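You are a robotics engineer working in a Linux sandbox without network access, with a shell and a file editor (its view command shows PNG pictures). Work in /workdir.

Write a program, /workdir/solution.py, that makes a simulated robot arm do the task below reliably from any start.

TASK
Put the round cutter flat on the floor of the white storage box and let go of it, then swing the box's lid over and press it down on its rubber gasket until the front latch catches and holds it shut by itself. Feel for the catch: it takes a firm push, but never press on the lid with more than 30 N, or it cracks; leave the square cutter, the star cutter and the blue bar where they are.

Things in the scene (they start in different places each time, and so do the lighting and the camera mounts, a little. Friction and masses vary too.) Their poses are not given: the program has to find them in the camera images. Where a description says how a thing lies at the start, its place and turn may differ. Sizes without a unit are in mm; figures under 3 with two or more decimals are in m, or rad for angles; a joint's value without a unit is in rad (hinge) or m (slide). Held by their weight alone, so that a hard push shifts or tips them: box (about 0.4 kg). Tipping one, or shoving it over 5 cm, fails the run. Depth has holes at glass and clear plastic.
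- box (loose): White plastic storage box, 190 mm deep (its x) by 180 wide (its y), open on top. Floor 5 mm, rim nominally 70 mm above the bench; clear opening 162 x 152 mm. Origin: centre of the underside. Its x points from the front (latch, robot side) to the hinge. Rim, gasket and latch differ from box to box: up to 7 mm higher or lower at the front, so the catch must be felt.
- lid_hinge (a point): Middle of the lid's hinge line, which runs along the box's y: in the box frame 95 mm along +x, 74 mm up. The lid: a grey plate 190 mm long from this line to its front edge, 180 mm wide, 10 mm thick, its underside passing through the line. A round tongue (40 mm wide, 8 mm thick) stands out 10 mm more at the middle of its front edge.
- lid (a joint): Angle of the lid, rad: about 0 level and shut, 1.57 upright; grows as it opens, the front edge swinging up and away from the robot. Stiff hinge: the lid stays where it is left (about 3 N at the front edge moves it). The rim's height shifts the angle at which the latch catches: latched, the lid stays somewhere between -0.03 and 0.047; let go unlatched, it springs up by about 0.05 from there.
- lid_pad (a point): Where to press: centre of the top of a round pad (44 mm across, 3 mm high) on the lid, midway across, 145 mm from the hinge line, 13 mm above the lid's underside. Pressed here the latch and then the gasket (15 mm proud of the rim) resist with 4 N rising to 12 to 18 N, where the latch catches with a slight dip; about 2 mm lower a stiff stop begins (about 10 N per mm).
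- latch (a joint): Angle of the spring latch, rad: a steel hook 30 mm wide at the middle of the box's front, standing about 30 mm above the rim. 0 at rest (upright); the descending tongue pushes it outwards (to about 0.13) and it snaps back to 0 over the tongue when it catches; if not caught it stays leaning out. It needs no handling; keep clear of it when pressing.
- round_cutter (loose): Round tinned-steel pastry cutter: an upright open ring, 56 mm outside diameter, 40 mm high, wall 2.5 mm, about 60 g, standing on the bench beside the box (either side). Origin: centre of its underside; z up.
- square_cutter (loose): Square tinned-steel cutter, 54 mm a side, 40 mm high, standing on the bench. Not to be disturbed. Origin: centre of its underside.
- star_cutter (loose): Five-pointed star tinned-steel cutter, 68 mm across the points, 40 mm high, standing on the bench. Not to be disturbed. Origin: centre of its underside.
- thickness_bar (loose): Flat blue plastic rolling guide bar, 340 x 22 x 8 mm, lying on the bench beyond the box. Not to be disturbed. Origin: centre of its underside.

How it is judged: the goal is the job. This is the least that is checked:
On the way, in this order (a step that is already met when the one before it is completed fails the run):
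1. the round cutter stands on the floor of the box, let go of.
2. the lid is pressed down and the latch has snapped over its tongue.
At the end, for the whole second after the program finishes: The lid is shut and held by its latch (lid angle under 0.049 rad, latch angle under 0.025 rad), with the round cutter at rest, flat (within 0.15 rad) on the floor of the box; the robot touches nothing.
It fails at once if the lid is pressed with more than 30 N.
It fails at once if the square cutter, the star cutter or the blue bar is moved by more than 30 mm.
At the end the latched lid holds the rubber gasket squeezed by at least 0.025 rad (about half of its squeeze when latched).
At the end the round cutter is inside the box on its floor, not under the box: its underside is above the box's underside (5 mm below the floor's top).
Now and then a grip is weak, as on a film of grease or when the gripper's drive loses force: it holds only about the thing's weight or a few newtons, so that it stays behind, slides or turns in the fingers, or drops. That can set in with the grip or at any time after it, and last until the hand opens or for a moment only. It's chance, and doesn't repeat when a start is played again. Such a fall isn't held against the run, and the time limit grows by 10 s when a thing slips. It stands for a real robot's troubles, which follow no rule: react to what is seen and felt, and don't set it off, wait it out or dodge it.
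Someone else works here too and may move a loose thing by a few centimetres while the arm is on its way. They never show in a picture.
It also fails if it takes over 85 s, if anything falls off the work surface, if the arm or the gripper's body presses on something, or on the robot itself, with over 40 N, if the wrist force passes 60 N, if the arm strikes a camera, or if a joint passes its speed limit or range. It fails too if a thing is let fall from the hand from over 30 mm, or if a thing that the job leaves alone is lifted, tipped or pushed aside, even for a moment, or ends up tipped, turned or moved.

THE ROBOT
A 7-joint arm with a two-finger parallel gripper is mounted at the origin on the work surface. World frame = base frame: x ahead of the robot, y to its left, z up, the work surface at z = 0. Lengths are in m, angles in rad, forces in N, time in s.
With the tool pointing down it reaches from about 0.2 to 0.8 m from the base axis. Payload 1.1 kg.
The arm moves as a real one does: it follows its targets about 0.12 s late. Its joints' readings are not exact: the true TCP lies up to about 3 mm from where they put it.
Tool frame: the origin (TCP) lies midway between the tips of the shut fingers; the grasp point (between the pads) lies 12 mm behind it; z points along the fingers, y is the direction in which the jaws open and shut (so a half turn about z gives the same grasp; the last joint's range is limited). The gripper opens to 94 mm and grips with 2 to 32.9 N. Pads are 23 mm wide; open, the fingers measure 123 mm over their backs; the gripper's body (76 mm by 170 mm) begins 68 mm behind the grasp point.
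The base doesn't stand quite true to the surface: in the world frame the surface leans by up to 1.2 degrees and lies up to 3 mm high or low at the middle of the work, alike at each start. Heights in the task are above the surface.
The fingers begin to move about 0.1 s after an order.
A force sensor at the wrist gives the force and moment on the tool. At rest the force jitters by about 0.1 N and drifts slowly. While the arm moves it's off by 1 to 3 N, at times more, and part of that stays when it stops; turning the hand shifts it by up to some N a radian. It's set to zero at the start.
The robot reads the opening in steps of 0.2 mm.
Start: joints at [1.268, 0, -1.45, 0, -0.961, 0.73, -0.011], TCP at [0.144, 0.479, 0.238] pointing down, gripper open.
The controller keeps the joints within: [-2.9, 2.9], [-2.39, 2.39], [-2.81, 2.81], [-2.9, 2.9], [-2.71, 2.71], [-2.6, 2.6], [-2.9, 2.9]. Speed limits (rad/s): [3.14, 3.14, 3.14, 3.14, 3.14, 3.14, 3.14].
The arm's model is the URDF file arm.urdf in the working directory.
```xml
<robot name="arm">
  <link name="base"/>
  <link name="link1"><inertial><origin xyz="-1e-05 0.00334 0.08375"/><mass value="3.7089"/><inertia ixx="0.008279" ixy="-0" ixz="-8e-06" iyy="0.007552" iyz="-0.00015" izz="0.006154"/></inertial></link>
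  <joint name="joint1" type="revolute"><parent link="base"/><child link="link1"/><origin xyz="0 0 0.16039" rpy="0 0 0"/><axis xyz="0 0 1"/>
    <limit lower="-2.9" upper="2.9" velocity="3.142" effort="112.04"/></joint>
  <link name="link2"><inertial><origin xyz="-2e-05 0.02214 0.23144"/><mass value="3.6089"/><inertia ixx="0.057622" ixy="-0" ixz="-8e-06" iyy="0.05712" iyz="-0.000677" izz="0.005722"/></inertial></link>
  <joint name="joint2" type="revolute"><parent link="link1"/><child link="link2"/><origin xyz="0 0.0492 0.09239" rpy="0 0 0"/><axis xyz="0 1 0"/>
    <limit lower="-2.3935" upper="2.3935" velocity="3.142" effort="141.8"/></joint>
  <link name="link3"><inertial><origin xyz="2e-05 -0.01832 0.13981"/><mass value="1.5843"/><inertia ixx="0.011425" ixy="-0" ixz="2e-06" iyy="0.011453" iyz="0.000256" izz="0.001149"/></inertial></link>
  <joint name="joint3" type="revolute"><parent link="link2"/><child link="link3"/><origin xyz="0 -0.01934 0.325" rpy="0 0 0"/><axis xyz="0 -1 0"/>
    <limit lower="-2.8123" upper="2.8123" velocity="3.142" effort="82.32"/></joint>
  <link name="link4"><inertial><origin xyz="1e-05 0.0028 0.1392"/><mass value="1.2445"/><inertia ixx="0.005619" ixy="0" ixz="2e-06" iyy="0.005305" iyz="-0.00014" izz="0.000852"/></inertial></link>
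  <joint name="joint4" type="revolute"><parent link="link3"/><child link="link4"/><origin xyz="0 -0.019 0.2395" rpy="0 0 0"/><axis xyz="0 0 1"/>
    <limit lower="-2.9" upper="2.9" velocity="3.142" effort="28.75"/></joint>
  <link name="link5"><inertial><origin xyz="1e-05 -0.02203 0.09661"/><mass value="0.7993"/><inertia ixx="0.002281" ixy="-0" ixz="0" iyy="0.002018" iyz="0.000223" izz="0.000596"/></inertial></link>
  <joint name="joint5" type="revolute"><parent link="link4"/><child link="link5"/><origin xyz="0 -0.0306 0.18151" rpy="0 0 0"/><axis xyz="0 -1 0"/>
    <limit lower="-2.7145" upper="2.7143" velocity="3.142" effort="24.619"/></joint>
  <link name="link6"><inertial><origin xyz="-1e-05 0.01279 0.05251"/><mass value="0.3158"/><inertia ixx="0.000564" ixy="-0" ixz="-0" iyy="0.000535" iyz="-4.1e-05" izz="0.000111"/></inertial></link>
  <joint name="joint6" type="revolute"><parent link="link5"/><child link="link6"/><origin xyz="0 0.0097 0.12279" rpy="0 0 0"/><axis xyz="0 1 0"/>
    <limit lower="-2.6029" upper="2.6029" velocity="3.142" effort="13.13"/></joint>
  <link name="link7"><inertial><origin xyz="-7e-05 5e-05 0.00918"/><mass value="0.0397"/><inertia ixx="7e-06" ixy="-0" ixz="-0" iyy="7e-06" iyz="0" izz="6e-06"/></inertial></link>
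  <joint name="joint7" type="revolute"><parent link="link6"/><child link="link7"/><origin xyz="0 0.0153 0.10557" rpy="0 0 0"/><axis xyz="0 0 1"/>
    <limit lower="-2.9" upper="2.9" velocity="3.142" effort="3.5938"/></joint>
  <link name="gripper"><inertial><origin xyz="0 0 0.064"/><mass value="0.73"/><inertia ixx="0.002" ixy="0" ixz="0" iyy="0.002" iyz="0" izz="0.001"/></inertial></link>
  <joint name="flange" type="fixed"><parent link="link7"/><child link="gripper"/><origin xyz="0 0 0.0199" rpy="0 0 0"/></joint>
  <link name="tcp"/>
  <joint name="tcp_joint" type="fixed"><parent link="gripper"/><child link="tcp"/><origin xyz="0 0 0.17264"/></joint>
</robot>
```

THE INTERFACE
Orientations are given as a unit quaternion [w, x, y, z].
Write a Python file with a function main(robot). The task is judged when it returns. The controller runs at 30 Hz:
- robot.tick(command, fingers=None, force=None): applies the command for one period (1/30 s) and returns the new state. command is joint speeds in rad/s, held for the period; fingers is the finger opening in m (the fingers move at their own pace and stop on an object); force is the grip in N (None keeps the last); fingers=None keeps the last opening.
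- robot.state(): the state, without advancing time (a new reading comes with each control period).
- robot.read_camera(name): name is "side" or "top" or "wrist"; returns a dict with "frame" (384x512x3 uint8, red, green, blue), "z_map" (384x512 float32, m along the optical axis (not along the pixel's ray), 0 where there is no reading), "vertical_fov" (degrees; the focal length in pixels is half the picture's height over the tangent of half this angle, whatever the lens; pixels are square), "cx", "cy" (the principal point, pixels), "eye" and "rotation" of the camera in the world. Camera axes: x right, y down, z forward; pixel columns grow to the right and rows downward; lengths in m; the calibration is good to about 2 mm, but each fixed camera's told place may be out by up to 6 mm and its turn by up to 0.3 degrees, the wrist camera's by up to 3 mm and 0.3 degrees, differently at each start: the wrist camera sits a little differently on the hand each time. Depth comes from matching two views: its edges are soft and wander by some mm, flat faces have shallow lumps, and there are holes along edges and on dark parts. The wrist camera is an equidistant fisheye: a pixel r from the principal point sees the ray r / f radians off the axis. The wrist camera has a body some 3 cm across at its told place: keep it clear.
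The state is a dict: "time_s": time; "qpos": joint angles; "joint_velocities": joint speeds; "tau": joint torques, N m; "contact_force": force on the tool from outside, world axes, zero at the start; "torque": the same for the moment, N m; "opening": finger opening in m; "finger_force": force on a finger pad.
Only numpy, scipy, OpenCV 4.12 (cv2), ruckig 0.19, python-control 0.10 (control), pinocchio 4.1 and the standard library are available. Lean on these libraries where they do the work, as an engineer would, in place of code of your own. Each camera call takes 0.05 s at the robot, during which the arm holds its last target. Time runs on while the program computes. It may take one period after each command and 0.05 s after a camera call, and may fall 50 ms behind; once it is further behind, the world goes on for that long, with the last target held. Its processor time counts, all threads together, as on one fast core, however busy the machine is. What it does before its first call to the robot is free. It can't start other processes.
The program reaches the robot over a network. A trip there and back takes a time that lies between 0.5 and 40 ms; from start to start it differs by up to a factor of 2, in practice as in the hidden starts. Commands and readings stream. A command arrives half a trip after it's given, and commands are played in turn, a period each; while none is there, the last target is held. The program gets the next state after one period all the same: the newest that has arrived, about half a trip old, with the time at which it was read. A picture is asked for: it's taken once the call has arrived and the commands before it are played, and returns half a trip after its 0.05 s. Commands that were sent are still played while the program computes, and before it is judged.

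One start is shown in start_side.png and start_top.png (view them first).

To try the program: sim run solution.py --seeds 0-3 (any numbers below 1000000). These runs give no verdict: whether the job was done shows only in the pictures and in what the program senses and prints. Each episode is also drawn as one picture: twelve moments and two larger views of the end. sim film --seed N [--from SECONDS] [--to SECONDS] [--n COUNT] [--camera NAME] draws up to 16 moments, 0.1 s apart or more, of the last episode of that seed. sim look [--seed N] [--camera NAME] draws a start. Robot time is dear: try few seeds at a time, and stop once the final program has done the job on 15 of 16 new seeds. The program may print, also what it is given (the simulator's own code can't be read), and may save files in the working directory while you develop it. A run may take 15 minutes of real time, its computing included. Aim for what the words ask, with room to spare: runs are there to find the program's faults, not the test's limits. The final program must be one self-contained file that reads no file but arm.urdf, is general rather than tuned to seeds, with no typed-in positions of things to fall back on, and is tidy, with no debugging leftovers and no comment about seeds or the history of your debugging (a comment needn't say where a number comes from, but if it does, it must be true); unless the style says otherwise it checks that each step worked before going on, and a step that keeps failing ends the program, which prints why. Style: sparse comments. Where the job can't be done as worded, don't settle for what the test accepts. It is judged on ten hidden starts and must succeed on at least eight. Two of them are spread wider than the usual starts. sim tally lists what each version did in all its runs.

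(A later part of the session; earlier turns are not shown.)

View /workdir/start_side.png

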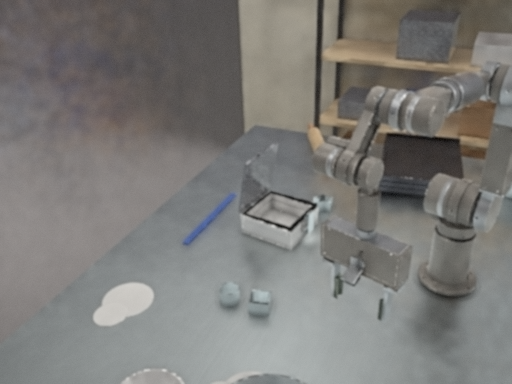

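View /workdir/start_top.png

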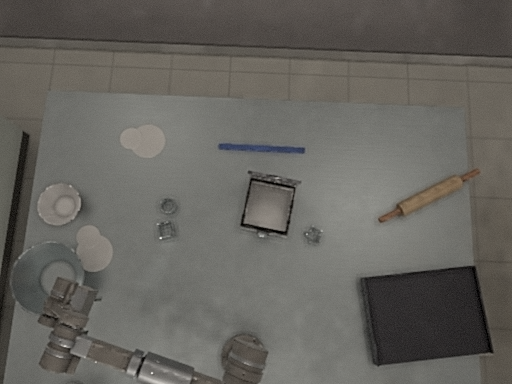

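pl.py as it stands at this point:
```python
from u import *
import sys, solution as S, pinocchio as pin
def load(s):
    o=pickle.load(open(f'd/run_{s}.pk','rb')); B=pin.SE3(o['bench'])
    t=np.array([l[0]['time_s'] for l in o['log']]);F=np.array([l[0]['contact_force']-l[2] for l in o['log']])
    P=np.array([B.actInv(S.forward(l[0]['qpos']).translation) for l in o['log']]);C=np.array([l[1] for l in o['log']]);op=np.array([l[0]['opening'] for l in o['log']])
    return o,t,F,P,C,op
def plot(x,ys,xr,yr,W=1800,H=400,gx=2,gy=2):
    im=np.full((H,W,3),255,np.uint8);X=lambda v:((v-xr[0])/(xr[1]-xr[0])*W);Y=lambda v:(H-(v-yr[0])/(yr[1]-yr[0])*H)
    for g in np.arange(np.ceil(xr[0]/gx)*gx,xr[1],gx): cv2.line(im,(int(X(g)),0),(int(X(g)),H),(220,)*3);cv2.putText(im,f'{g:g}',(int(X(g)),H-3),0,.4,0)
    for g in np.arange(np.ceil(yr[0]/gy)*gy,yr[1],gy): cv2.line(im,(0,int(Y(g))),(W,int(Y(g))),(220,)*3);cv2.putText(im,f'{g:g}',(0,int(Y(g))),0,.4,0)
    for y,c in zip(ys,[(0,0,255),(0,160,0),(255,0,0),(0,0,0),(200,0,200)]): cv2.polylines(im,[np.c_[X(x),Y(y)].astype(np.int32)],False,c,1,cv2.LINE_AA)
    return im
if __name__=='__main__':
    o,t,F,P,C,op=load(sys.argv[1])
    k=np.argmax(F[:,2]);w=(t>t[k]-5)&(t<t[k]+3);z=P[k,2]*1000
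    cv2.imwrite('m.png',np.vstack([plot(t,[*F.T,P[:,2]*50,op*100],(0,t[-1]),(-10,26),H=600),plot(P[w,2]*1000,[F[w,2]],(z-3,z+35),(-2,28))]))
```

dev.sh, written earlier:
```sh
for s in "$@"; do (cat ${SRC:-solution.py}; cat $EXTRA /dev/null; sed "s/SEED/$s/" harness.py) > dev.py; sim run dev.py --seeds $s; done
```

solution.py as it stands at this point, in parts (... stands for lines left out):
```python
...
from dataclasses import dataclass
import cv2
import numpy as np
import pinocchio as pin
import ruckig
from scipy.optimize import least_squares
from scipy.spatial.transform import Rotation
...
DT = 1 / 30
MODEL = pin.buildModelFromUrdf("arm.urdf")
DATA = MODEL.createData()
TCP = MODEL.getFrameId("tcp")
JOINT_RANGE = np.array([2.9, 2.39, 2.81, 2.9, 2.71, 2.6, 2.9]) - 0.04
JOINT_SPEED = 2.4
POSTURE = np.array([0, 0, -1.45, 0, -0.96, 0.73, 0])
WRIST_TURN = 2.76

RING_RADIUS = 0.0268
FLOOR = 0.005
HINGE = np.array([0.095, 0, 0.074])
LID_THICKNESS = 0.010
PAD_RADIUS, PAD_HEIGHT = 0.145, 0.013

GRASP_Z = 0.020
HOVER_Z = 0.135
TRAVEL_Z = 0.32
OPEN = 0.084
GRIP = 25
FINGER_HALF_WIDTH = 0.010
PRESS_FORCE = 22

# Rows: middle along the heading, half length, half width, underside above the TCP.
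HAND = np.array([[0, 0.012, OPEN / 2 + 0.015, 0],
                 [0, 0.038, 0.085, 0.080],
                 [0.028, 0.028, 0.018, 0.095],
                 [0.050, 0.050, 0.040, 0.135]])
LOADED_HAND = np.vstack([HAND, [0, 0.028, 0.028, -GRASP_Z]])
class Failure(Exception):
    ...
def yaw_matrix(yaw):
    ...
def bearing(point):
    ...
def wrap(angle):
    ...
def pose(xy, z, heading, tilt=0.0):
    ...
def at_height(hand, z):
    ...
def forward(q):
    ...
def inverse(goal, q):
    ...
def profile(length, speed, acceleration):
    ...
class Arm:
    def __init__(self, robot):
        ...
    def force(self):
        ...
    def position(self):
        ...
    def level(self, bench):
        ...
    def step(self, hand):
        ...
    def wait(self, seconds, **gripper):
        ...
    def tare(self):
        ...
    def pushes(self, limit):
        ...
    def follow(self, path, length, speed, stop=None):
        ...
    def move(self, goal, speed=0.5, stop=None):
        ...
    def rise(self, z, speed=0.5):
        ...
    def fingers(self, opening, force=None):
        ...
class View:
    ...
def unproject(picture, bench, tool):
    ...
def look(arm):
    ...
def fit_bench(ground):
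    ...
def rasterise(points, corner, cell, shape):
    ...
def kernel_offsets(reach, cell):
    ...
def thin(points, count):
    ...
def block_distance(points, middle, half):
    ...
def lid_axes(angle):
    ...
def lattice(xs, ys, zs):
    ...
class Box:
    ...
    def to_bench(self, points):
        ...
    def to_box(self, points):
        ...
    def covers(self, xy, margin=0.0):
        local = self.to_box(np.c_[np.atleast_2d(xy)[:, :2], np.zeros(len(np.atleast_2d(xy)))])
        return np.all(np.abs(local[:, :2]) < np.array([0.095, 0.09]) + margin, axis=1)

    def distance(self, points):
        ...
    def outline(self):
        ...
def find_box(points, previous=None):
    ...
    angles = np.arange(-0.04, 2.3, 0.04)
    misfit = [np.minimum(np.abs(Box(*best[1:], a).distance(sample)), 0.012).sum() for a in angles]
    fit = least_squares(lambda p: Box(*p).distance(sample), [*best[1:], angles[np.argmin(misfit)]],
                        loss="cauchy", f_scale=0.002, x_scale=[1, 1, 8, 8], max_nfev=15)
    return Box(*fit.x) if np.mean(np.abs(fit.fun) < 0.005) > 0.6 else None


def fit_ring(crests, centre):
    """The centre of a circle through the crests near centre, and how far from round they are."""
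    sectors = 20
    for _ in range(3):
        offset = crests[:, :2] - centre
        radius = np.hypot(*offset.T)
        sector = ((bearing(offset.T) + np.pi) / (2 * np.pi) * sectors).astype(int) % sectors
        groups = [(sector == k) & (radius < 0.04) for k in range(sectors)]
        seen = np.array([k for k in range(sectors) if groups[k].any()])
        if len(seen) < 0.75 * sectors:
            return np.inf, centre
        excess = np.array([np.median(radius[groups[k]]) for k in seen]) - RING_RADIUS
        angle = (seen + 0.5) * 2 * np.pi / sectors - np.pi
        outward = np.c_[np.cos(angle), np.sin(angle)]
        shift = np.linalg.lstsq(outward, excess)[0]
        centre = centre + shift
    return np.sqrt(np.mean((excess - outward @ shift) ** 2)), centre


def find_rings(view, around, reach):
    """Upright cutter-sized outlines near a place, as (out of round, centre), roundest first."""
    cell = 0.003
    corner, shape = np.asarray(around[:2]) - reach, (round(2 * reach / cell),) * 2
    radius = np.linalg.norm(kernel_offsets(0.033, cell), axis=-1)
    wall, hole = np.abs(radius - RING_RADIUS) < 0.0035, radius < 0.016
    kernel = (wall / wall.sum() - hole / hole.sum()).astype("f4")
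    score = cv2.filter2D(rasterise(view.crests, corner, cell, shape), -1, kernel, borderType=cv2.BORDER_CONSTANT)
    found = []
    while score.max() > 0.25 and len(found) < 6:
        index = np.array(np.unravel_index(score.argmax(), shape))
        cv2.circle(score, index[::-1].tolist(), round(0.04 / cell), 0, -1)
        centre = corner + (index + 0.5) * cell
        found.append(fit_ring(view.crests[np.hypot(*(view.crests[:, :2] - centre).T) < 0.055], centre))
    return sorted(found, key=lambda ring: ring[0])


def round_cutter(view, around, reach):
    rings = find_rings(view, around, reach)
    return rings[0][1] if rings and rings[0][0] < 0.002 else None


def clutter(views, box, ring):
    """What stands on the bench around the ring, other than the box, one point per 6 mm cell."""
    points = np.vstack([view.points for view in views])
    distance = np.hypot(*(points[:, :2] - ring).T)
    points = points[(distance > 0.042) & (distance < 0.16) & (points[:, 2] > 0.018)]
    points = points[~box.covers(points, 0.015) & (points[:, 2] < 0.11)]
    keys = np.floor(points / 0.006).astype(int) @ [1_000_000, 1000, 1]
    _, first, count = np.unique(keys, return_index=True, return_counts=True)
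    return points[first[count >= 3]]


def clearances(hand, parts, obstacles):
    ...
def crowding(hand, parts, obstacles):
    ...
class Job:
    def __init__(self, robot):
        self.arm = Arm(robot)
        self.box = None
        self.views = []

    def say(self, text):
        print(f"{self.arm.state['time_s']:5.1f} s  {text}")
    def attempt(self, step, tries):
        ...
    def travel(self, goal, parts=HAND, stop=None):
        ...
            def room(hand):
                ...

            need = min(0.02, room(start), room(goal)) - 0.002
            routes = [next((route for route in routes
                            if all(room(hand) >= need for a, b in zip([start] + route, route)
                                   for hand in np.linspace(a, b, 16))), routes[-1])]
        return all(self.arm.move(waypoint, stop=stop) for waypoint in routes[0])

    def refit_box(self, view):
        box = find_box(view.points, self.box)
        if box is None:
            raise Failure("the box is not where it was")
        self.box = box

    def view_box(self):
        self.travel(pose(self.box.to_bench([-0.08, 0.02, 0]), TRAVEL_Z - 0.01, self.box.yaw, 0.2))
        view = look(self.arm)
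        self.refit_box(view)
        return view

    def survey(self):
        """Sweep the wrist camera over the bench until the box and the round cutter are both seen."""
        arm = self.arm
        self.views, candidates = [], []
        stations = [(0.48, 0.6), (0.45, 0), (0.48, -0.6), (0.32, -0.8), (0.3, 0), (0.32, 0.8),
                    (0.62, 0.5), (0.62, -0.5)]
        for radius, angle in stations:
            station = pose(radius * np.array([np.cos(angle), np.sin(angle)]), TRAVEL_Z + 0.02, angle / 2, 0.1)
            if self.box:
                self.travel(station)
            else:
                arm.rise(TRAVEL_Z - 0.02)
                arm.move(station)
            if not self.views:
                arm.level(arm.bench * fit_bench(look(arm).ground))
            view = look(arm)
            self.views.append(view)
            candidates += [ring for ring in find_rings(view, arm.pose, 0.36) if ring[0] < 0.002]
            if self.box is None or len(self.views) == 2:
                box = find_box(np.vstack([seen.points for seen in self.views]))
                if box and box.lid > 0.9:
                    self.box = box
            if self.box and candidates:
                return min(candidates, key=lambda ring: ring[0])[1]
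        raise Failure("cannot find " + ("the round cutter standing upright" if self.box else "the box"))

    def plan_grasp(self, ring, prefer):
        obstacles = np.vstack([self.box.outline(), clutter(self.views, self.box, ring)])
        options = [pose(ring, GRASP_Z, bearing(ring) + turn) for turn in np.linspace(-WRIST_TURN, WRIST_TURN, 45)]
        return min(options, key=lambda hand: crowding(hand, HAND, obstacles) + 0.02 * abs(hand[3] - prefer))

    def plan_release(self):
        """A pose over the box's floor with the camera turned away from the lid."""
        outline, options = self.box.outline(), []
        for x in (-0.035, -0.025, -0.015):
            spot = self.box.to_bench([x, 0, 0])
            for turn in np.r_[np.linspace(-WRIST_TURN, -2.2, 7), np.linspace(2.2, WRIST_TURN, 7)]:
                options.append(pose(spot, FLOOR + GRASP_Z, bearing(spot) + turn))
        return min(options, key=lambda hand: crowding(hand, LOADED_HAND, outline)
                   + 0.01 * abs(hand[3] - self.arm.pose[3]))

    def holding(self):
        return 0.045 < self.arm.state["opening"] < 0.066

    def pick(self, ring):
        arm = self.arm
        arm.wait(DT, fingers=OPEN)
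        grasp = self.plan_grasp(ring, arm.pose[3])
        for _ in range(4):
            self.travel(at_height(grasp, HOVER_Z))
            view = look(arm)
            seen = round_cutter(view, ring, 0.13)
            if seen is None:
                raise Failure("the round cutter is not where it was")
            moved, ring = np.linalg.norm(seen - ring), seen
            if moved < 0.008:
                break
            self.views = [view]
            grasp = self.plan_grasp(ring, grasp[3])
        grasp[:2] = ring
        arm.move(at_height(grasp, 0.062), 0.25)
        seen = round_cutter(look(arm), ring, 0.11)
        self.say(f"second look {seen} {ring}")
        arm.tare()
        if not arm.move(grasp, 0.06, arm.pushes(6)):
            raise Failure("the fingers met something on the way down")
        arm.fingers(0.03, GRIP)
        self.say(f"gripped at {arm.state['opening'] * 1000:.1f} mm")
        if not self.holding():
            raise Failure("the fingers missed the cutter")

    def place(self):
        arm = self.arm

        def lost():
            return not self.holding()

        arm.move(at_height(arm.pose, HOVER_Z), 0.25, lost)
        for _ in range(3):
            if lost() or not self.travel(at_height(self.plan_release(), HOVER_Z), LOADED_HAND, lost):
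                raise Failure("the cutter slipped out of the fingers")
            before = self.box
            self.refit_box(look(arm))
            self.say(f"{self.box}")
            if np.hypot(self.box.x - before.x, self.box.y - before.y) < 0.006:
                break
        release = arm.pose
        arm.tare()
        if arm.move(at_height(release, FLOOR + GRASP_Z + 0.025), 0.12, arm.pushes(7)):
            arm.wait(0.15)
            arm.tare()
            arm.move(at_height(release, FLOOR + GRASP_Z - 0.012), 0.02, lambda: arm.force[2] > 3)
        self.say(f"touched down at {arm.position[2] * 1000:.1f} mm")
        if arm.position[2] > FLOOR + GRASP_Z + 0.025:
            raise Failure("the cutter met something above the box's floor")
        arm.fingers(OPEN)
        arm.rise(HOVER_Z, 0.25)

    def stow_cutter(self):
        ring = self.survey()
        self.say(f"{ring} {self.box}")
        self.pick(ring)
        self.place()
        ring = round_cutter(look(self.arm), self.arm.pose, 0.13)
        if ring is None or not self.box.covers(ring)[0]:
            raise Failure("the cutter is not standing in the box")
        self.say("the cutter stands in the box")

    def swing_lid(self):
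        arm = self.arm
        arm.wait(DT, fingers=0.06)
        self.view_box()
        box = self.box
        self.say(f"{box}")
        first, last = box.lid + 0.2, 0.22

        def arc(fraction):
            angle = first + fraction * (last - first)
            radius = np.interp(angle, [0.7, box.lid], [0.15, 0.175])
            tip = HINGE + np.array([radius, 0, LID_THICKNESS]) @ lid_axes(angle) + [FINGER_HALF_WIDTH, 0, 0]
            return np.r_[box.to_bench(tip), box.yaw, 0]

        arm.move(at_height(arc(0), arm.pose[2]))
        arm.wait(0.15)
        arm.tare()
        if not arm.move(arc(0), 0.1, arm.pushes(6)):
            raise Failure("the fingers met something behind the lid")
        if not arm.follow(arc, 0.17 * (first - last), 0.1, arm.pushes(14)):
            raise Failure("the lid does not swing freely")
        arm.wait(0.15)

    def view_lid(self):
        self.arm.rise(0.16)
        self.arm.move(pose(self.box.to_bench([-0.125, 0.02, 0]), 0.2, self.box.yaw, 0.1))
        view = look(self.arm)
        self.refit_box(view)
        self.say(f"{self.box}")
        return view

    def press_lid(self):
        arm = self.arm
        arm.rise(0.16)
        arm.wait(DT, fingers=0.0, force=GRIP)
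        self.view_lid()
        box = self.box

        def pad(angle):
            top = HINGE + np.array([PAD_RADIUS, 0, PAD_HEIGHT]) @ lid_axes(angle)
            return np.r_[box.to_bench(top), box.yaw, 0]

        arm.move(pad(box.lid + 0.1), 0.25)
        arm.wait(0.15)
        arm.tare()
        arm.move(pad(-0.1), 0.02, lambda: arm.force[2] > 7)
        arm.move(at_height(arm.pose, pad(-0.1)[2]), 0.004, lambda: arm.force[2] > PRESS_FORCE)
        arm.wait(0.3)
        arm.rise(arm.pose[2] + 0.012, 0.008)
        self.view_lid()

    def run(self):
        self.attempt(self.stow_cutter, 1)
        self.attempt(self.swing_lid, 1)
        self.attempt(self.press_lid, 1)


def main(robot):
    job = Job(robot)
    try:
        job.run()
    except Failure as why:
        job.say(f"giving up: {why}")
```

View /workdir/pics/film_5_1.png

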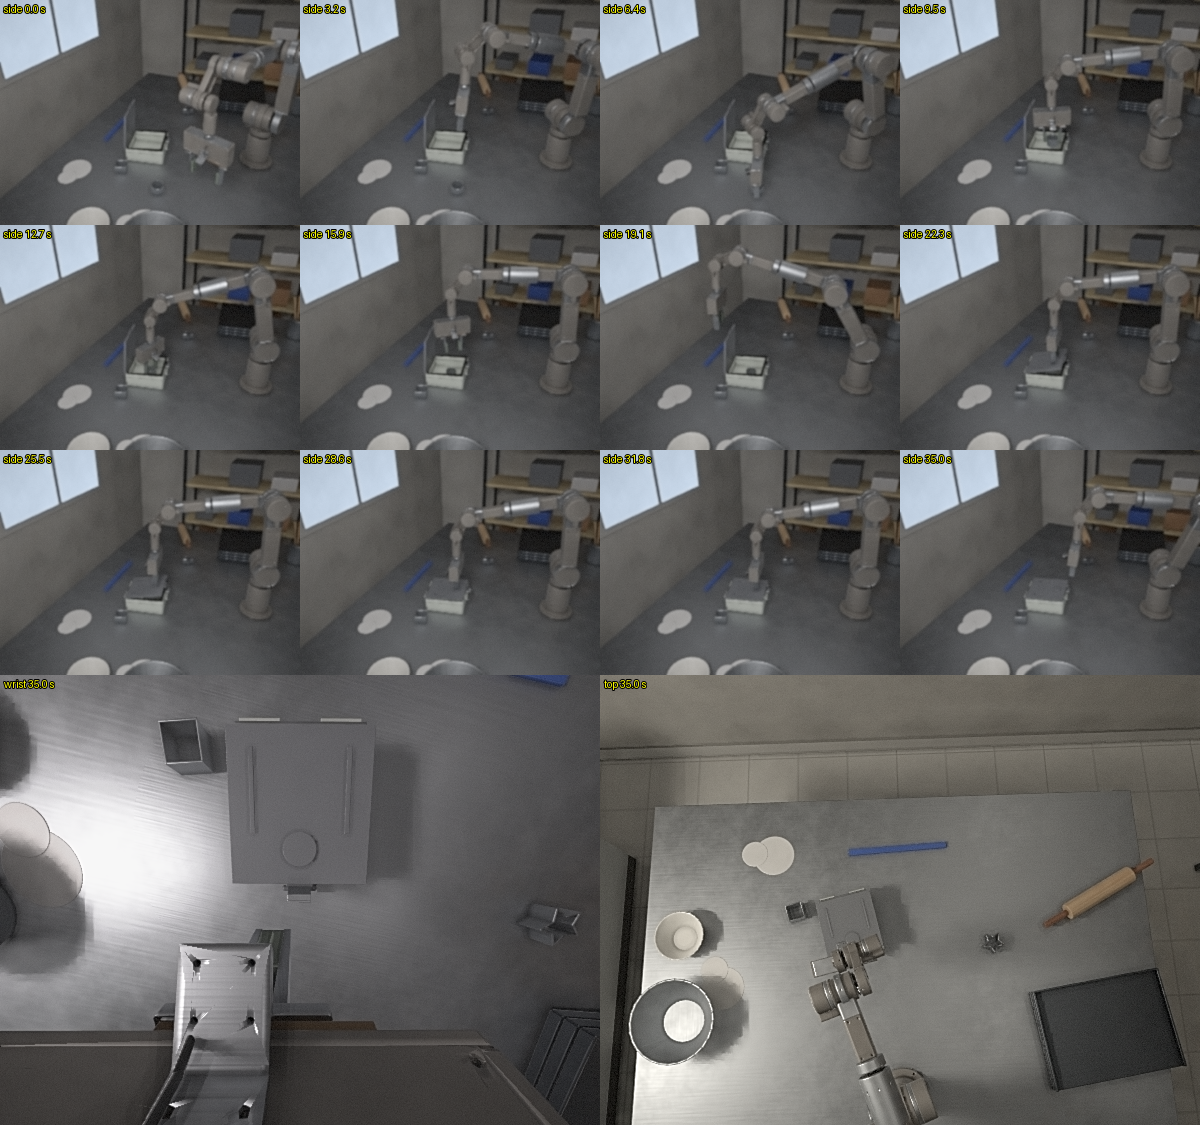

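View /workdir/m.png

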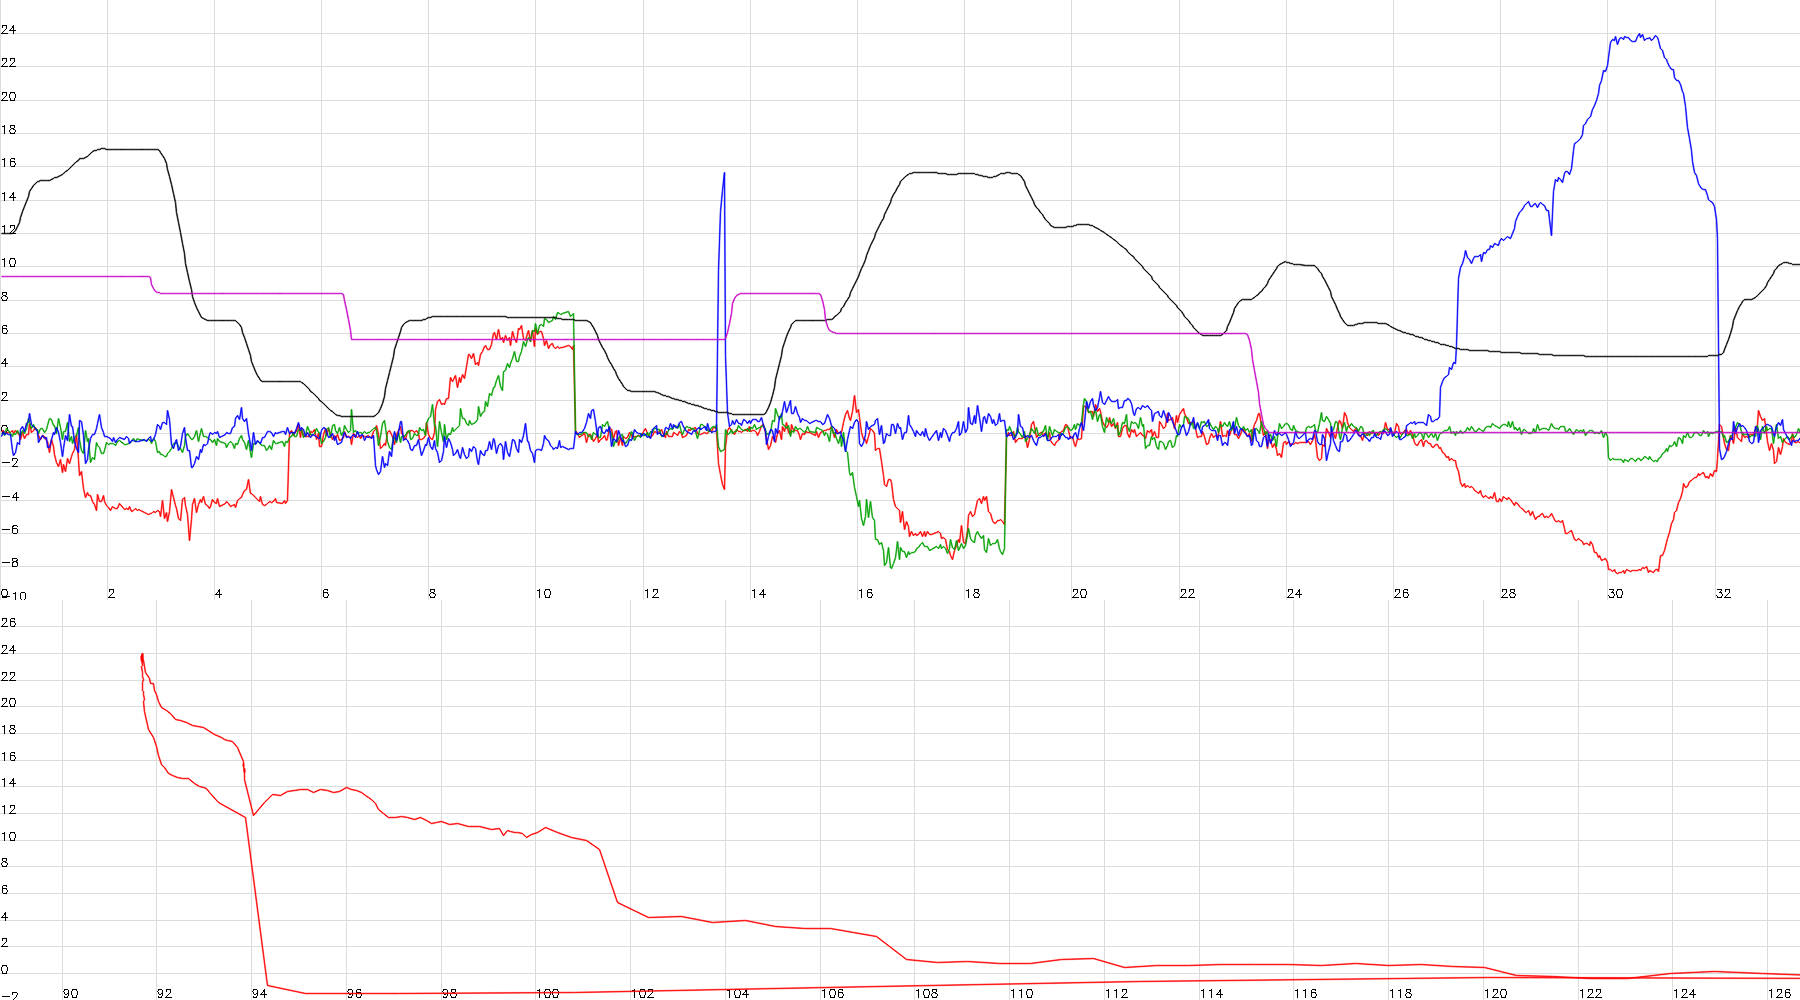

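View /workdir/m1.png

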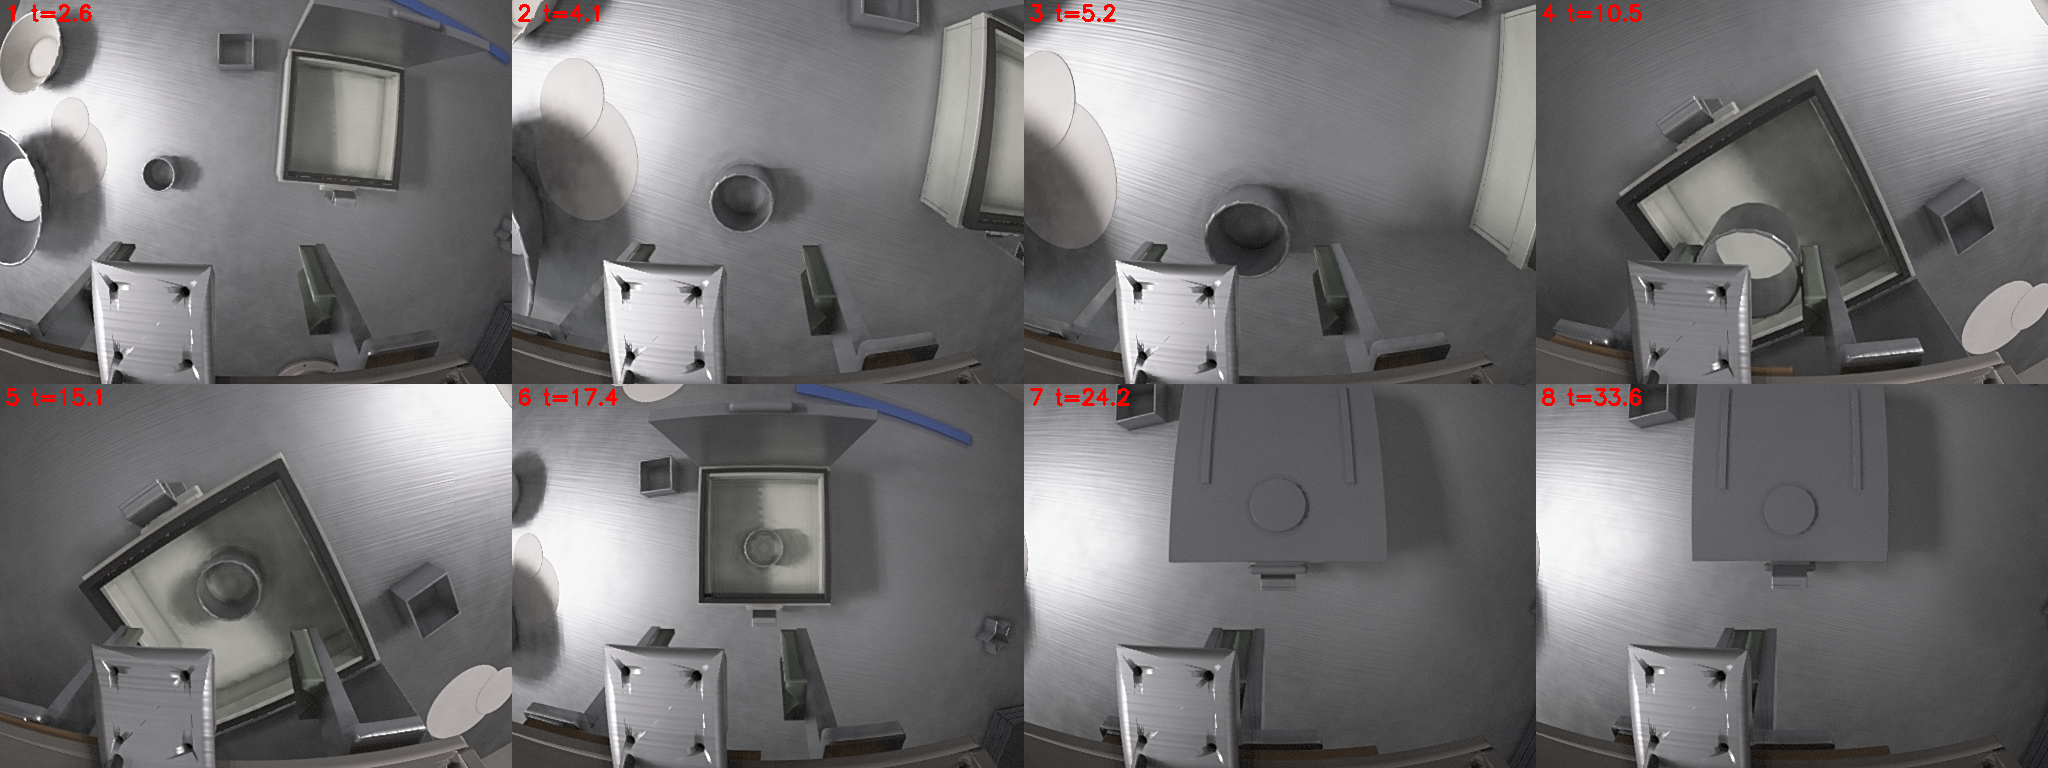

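```bash
cd /workdir; python - <<'E'
s=open('solution.py').read()
head=s[:s.index("    def refit_box(self, view):")]
head=head.replace("HOVER_Z = 0.135","HOVER_Z = 0.145").replace("PRESS_FORCE = 22\n","PRESS_FORCES = (21, 23, 24)\nLATCHED_REBOUND = 0.0045\n")
head=head.replace("RING_RADIUS = 0.0268\n","RING_RADIUS = 0.0268\nOUT_OF_ROUND = 0.0022\n")
head=head.replace("def fit_ring(crests, centre):","def fit_ring(crests, centre, coverage):").replace("0.75 * sectors","coverage * sectors")
head=head.replace("def find_rings(view, around, reach):","def find_rings(view, around, reach, coverage=0.75):").replace("< 0.055], centre))","< 0.055], centre, coverage))")
head=head.replace("""    rings = find_rings(view, around, reach)
    return rings[0][1] if rings and rings[0][0] < 0.002 else None""","""    \"\"\"The ring's centre where it is already expected, so that a partly hidden one will do.\"\"\"
    rings = find_rings(view, around, reach, coverage=0.6)
    return rings[0][1] if rings and rings[0][0] < OUT_OF_ROUND else None""")
head=head.replace("points = points[~box.covers(points, 0.015) & (points[:, 2] < 0.11)]","points = points[~box.covers(points, 0.012)]")
head=head.replace("""        local = self.to_box(np.c_[np.atleast_2d(xy)[:, :2], np.zeros(len(np.atleast_2d(xy)))])
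        return np.all(np.abs(local[:, :2]) < np.array([0.095, 0.09]) + margin, axis=1)""","""        local = (xy[..., :2] - [self.x, self.y]) @ yaw_matrix(self.yaw)[:2, :2]
        return np.all(np.abs(local) < np.array([0.095, 0.09]) + margin, axis=-1)""")
head=head.replace("""        self.views = []

    def say""","""        self.views = []
        self.press_forces = iter(PRESS_FORCES)

    def say""")
tail='''    def refit_box(self, view):
        """Update the box from a view of it and return how far it has moved."""
        before, box = self.box, find_box(view.points, self.box)
        if box is None:
            raise Failure("the box is not where it was")
        self.box = box
        self.say(f"DBG box {np.round([box.x, box.y, box.yaw, box.lid], 4)}")
        return np.hypot(box.x - before.x, box.y - before.y)

    def view_box(self):
        x, z = (-0.08, 0.31) if self.box.lid > 0.5 else (-0.105, 0.25)
        self.travel(pose(self.box.to_bench([x, 0.02, 0]), z, self.box.yaw, 0.2))
        view = look(self.arm)
        self.refit_box(view)
        return view

    def survey(self):
        """Sweep the wrist camera over the bench until the box and the round cutter are both seen."""
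        arm = self.arm
        stations = [(0.48, 0.6), (0.45, 0), (0.48, -0.6), (0.32, -0.8), (0.3, 0), (0.32, 0.8),
                    (0.62, 0.5), (0.62, -0.5)]
        if self.box:
            spots = (arm.pose[:2], np.array([self.box.x, self.box.y]))
            stations = [(max(0.3, np.linalg.norm(spot) - 0.04), bearing(spot)) for spot in spots] + stations
        self.views, rings, box_range = [], [], np.inf
        for radius, angle in stations:
            station = pose(radius * np.array([np.cos(angle), np.sin(angle)]), TRAVEL_Z + 0.02, angle / 2, 0.1)
            if self.box:
                self.travel(station)
            else:
                arm.rise(TRAVEL_Z - 0.02)
                arm.move(station)
            if arm.bench.isIdentity():
                arm.level(fit_bench(look(arm).ground))
            view = look(arm)
            self.views.append(view)
            rings += [ring for ring in find_rings(view, station, 0.36) if ring[0] < OUT_OF_ROUND]
            box = find_box(view.points)
            if box and box.lid > 0.9 and np.hypot(box.x - station[0], box.y - station[1]) < box_range:
                self.box, box_range = box, np.hypot(box.x - station[0], box.y - station[1])
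            if rings and box_range < 0.25:
                return min(rings, key=lambda ring: ring[0])[1]
        raise Failure("cannot find " + ("the round cutter standing upright" if self.box else "the box"))

    def plan_grasp(self, ring, headings):
        """The grasp with the most room around the hand, near one of the headings if there is a choice."""
        obstacles = np.vstack([self.box.outline(), clutter(self.views, self.box, ring)])
        options = [pose(ring, GRASP_Z, bearing(ring) + turn) for turn in np.linspace(-WRIST_TURN, WRIST_TURN, 45)]
        return min(options, key=lambda hand: crowding(hand, HAND, obstacles)
                   + 0.02 * np.abs(hand[3] - np.asarray(headings)).min())

    def plan_release(self, xs=(-0.035, -0.025, -0.015)):
        """A pose over the box's floor with the camera turned away from the lid."""
        outline, options = self.box.outline(), []
        for x in xs:
            spot = self.box.to_bench([x, 0, 0])
            for turn in np.r_[np.linspace(-WRIST_TURN, -2.2, 7), np.linspace(2.2, WRIST_TURN, 7)]:
                heading = bearing(spot) + turn
                if abs(wrap(heading - self.box.yaw - np.pi)) < 0.5:
                    options.append(pose(spot, FLOOR + GRASP_Z, heading))
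        return min(options, key=lambda hand: crowding(hand, LOADED_HAND, outline)
                   + 0.01 * abs(hand[3] - self.arm.pose[3]))

    def holding(self):
        return 0.045 < self.arm.state["opening"] < 0.066

    def descend(self, z, speed, limit=6):
        arm = self.arm
        arm.tare()
        if not arm.move(at_height(arm.pose, z), speed, arm.pushes(limit)):
            raise Failure("the hand met something on the way down")

    def line_up(self, ring):
        """Bring the open fingers just over the ring, following it if it has been moved."""
        arm = self.arm
        grasp = self.plan_grasp(ring, [self.plan_release()[3]])
        for _ in range(5):
            self.travel(at_height(grasp, HOVER_Z))
            view = look(arm)
            seen = round_cutter(view, ring, 0.13)
            if seen is None:
                raise Failure("the round cutter is not where it was")
            self.views = [view] if np.linalg.norm(seen - ring) > 0.012 else self.views + [view]
            self.say(f"DBG ring {ring.round(4)} -> {seen.round(4)}")
            ring, grasp = seen, self.plan_grasp(seen, [grasp[3]])
            if np.linalg.norm(ring - arm.pose[:2]) > 0.012 or abs(grasp[3] - arm.pose[3]) > 0.4:
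                continue
            arm.move(at_height(grasp, HOVER_Z))
            self.descend(0.062, 0.15, 8)
            seen = round_cutter(look(arm), ring, 0.11)
            if seen is not None and np.linalg.norm(seen - ring) < 0.005:
                return
            arm.rise(HOVER_Z)
        raise Failure("cannot line up with the round cutter")

    def pick(self, ring):
        arm = self.arm
        self.line_up(ring)
        self.descend(GRASP_Z, 0.06)
        arm.fingers(0.03, GRIP)
        self.say(f"DBG gripped at {arm.state['opening'] * 1000:.1f} mm")
        if not self.holding():
            raise Failure("the fingers missed the cutter")

    def place(self):
        arm = self.arm

        def lost():
            return not self.holding()

        def check_grip():
            if lost():
                raise Failure("the cutter slipped out of the fingers")

        arm.move(at_height(arm.pose, HOVER_Z), 0.25, lost)
        for _ in range(3):
            check_grip()
            self.travel(at_height(self.plan_release(xs=[-0.045]), HOVER_Z), LOADED_HAND, lost)
            check_grip()
            if self.refit_box(look(arm)) < 0.012:
                break
        release = self.plan_release()
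        arm.move(at_height(release, HOVER_Z))
        check_grip()
        self.descend(release[2] + 0.025, 0.12, 7)
        arm.wait(0.15)
        arm.tare()
        landed = not arm.move(at_height(release, release[2] - 0.012), 0.016, lambda: arm.force[2] > 2.5 or lost())
        check_grip()
        self.say(f"DBG touched down {landed} at {arm.position[2] * 1000:.1f} mm")
        arm.fingers(OPEN)
        arm.rise(HOVER_Z, 0.25)

    def cutter_is_stowed(self):
        ring = round_cutter(self.view_box(), [self.box.x, self.box.y], 0.15)
        return ring is not None and self.box.covers(ring, -0.03)

    def stow_cutter(self):
        arm = self.arm
        if not self.holding():
            arm.wait(DT, fingers=OPEN)
            arm.rise(HOVER_Z, 0.25)
            if self.box and self.box.covers(arm.pose, 0.05) and self.cutter_is_stowed():
                return
            ring = self.survey()
            if not self.box.covers(ring, -0.03):
                self.pick(ring)
        if self.holding():
            self.place()
        if not self.cutter_is_stowed():
            raise Failure("the cutter is not standing in the box")

    def swing_lid(self):
        """Push the lid over from behind, a finger on either side of the pad, to just above the latch."""
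        arm, box = self.arm, self.box
        first, last = box.lid + 0.2, 0.22

        # The tips slide towards the hinge as they push, so that friction holds the box down.
        def arc(fraction):
            angle = first + fraction * (last - first)
            radius = np.interp(box.lid - angle, [0, 0.8], [0.175, 0.15])
            tip = HINGE + np.array([radius, 0, LID_THICKNESS]) @ lid_axes(angle) + [FINGER_HALF_WIDTH, 0, 0]
            return np.r_[box.to_bench(tip), box.yaw, 0]

        arm.wait(DT, fingers=0.06)
        arm.move(at_height(arc(0), arm.pose[2]))
        arm.wait(0.15)
        self.descend(arc(0)[2], 0.1)
        if not arm.follow(arc, 0.17 * (first - last), 0.1, arm.pushes(12)):
            raise Failure("the lid does not swing freely")
        arm.wait(0.15)

    def lower_lid(self):
        try:
            self.swing_lid()
        finally:
            self.arm.rise(self.arm.pose[2] + 0.05)
            self.view_box()
        if self.box.lid > 0.4:
            raise Failure("the lid is still open")

    def press(self, limit):
        """Press down to a force limit, slowing as the force grows and yielding sideways."""
        arm = self.arm
        start = arm.pose
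        while np.linalg.norm(arm.force) < limit:
            hand = arm.pose.copy()
            load = arm.force[2]
            hand[2] -= DT * np.interp(load, [2, 8, limit - 3], [0.014, 0.005, 0.002])
            if load > 3:
                hand[:2] += DT * np.clip(0.0006 * arm.force[:2], -0.003, 0.003)
            if hand[2] < HINGE[2] - 0.006 or np.linalg.norm(hand[:2] - start[:2]) > 0.015:
                return False
            arm.step(hand)
        return True

    def rebound(self):
        """Ease off and return how far the lid follows the fingers up."""
        arm = self.arm
        heights = [arm.position[2]]

        def free():
            heights.append(arm.position[2])
            return arm.force[2] < 2

        arm.move(at_height(arm.pose, arm.pose[2] + 0.02), 0.006, free)
        return heights[-1] - min(heights)

    def latch_lid(self):
        arm, box = self.arm, self.box
        arm.wait(DT, fingers=0.0, force=GRIP)
        above = HINGE + np.array([PAD_RADIUS, 0, PAD_HEIGHT]) @ lid_axes(box.lid) + [0, 0, 0.012]
        hand = np.r_[box.to_bench(above), box.yaw, 0]
        arm.move(at_height(hand, hand[2] + 0.03))
        arm.move(hand, 0.1)
        arm.wait(0.2)
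        arm.tare()
        pressed = self.press(next(self.press_forces))
        depth = arm.position[2]
        rebound = self.rebound()
        self.say(f"DBG pressed {pressed} depth {depth:.4f} rebound {rebound:.4f}")
        arm.rise(HOVER_Z)
        self.view_box()
        # A latched lid is caught by the hook almost at once; a free one springs up on the gasket.
        if not pressed or rebound > LATCHED_REBOUND or self.box.lid > 0.075:
            raise Failure("the latch did not catch")

    def run(self):
        self.attempt(self.stow_cutter, 5)
        self.say("the cutter stands in the box")
        self.attempt(self.lower_lid, 3)
        self.attempt(self.latch_lid, len(PRESS_FORCES))
        self.say("the lid is shut and latched")


def main(robot):
    job = Job(robot)
    try:
        job.run()
    except Failure as why:
        job.say(f"giving up: {why}")
'''
open('solution.py','w').write(head+tail)
E
bash dev.sh 4 6 2 3; python pl.py 4
```

View /workdir/m.png

```text
seed 4: ran (51.21 s, 0.11 s of it while the program computed)
  peaks (forces smoothed over 0.04 s; joint_speed as a share of its limit): {'wrist_N': 22.21, 'joint_speed': 0.74}
  printed:
      4.7 s  DBG ring [0.4276 0.2175] -> [0.4291 0.2176]
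      5.9 s  DBG ring [0.4291 0.2176] -> [0.4289 0.2174]
      7.3 s  DBG ring [0.4289 0.2174] -> [0.429  0.2182]
     10.6 s  DBG ring [0.429  0.2182] -> [0.4289 0.2178]
     14.3 s  DBG gripped at 56.1 mm
     17.4 s  DBG box [ 0.5609  0.1068 -0.2045  0.3626]
     21.1 s  DBG touched down True at 25.6 mm
     25.1 s  DBG box [ 0.5604  0.1045 -0.2102  1.6402]
     25.1 s  the cutter stands in the box
     31.9 s  DBG box [ 0.6036  0.0892 -0.2115  1.7507]
     31.9 s  the lid is still open; trying again
     39.7 s  DBG box [ 0.6056  0.0892 -0.2117  0.1932]
     48.0 s  DBG pressed True depth 0.0930 rebound 0.0022
     49.8 s  DBG box [ 0.6071  0.0898 -0.2095  0.028 ]
     49.8 s  the lid is shut and latched
seed 4 drawn, picture: /workdir/pics/film_6_4.png
1 run
seed 6: ran (48.16 s, 0.12 s of it while the program computed)
  peaks (forces smoothed over 0.04 s; joint_speed as a share of its limit): {'wrist_N': 20.97, 'joint_speed': 0.74}
  printed:
      7.0 s  DBG ring [ 0.4512 -0.2865] -> [ 0.4531 -0.2845]
     10.2 s  DBG ring [ 0.4531 -0.2845] -> [ 0.451  -0.2829]
     11.5 s  DBG ring [ 0.451  -0.2829] -> [ 0.4502 -0.2839]
     13.1 s  DBG ring [ 0.4502 -0.2839] -> [ 0.4501 -0.286 ]
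     16.6 s  DBG gripped at 56.1 mm
     19.1 s  a pose is out of the arm's reach; trying again
     20.5 s  DBG box [ 0.5168  0.0951 -0.0451  1.3854]
     24.3 s  DBG touched down True at 25.4 mm
     26.1 s  a pose is out of the arm's reach; trying again
     28.6 s  DBG box [ 0.5144  0.0955 -0.0614  1.3837]
     28.6 s  the cutter stands in the box
     35.4 s  DBG box [ 0.5137  0.0928 -0.0637  0.2331]
     44.9 s  DBG pressed True depth 0.0822 rebound 0.0014
     46.7 s  DBG box [ 0.5182  0.0914 -0.0594 -0.0128]
     46.7 s  the lid is shut and latched
seed 6 drawn, picture: /workdir/pics/film_7_6.png
1 run
seed 2: ran (55.69 s, 0.07 s of it while the program computed)
  peaks (forces smoothed over 0.04 s; joint_speed as a share of its limit): {'wrist_N': 21.84, 'joint_speed': 0.73}; upsets: ['round_cutter was moved 19 mm at 6.8 s']
  printed:
      7.4 s  DBG ring [ 0.3523 -0.3804] -> [ 0.3721 -0.3911]
      8.3 s  DBG ring [ 0.3721 -0.3911] -> [ 0.3727 -0.3911]
     11.5 s  DBG ring [ 0.3727 -0.3911] -> [ 0.3753 -0.3874]
     12.8 s  DBG ring [ 0.3753 -0.3874] -> [ 0.3746 -0.3857]
     14.5 s  DBG ring [ 0.3746 -0.3857] -> [ 0.3704 -0.3856]
     14.5 s  cannot line up with the round cutter; trying again
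     19.7 s  DBG ring [ 0.3679 -0.3888] -> [ 0.3713 -0.3909]
     21.1 s  DBG ring [ 0.3713 -0.3909] -> [ 0.3696 -0.3894]
     22.3 s  DBG ring [ 0.3696 -0.3894] -> [ 0.3692 -0.3881]
     25.4 s  DBG gripped at 56.1 mm
     28.8 s  DBG box [ 0.5874  0.0192 -0.1947  1.5513]
     32.7 s  DBG touched down True at 26.3 mm
     36.4 s  DBG box [ 0.5813  0.0166 -0.2057  1.5067]
     36.4 s  the cutter stands in the box
     43.5 s  DBG box [ 0.5763  0.0139 -0.205   0.2161]
     52.5 s  DBG pressed True depth 0.0905 rebound 0.0024
     54.2 s  DBG box [ 0.581   0.0172 -0.1938  0.0276]
     54.2 s  the lid is shut and latched
seed 2 drawn, picture: /workdir/pics/film_8_2.png
1 run
seed 3: ran (53.53 s, 0.12 s of it while the program computed)
  peaks (forces smoothed over 0.04 s; joint_speed as a share of its limit): {'wrist_N': 21.43, 'joint_speed': 0.68}; upsets: ['round_cutter was moved 25 mm at 5.1 s']
  printed:
      6.0 s  DBG ring [0.4999 0.3515] -> [0.4888 0.3729]
      7.5 s  DBG ring [0.4888 0.3729] -> [0.4878 0.3728]
      8.8 s  DBG ring [0.4878 0.3728] -> [0.4872 0.3728]
     10.4 s  DBG ring [0.4872 0.3728] -> [0.4884 0.3732]
     12.2 s  DBG ring [0.4884 0.3732] -> [0.4868 0.3728]
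     15.7 s  DBG gripped at 56.3 mm
     18.7 s  DBG box [0.5411 0.0212 0.0352 0.3512]
     22.7 s  DBG touched down True at 23.6 mm
     26.4 s  DBG box [0.5404 0.0194 0.0406 1.6335]
     26.4 s  the cutter stands in the box
     33.2 s  DBG box [0.5817 0.0175 0.0419 1.7436]
     33.2 s  the lid is still open; trying again
     41.0 s  DBG box [0.5821 0.0162 0.0418 0.2284]
     50.3 s  DBG pressed True depth 0.0834 rebound 0.0017
     52.1 s  DBG box [ 0.5841  0.0185  0.0401 -0.0051]
     52.1 s  the lid is shut and latched
seed 3 drawn, picture: /workdir/pics/film_9_3.png
1 run
```

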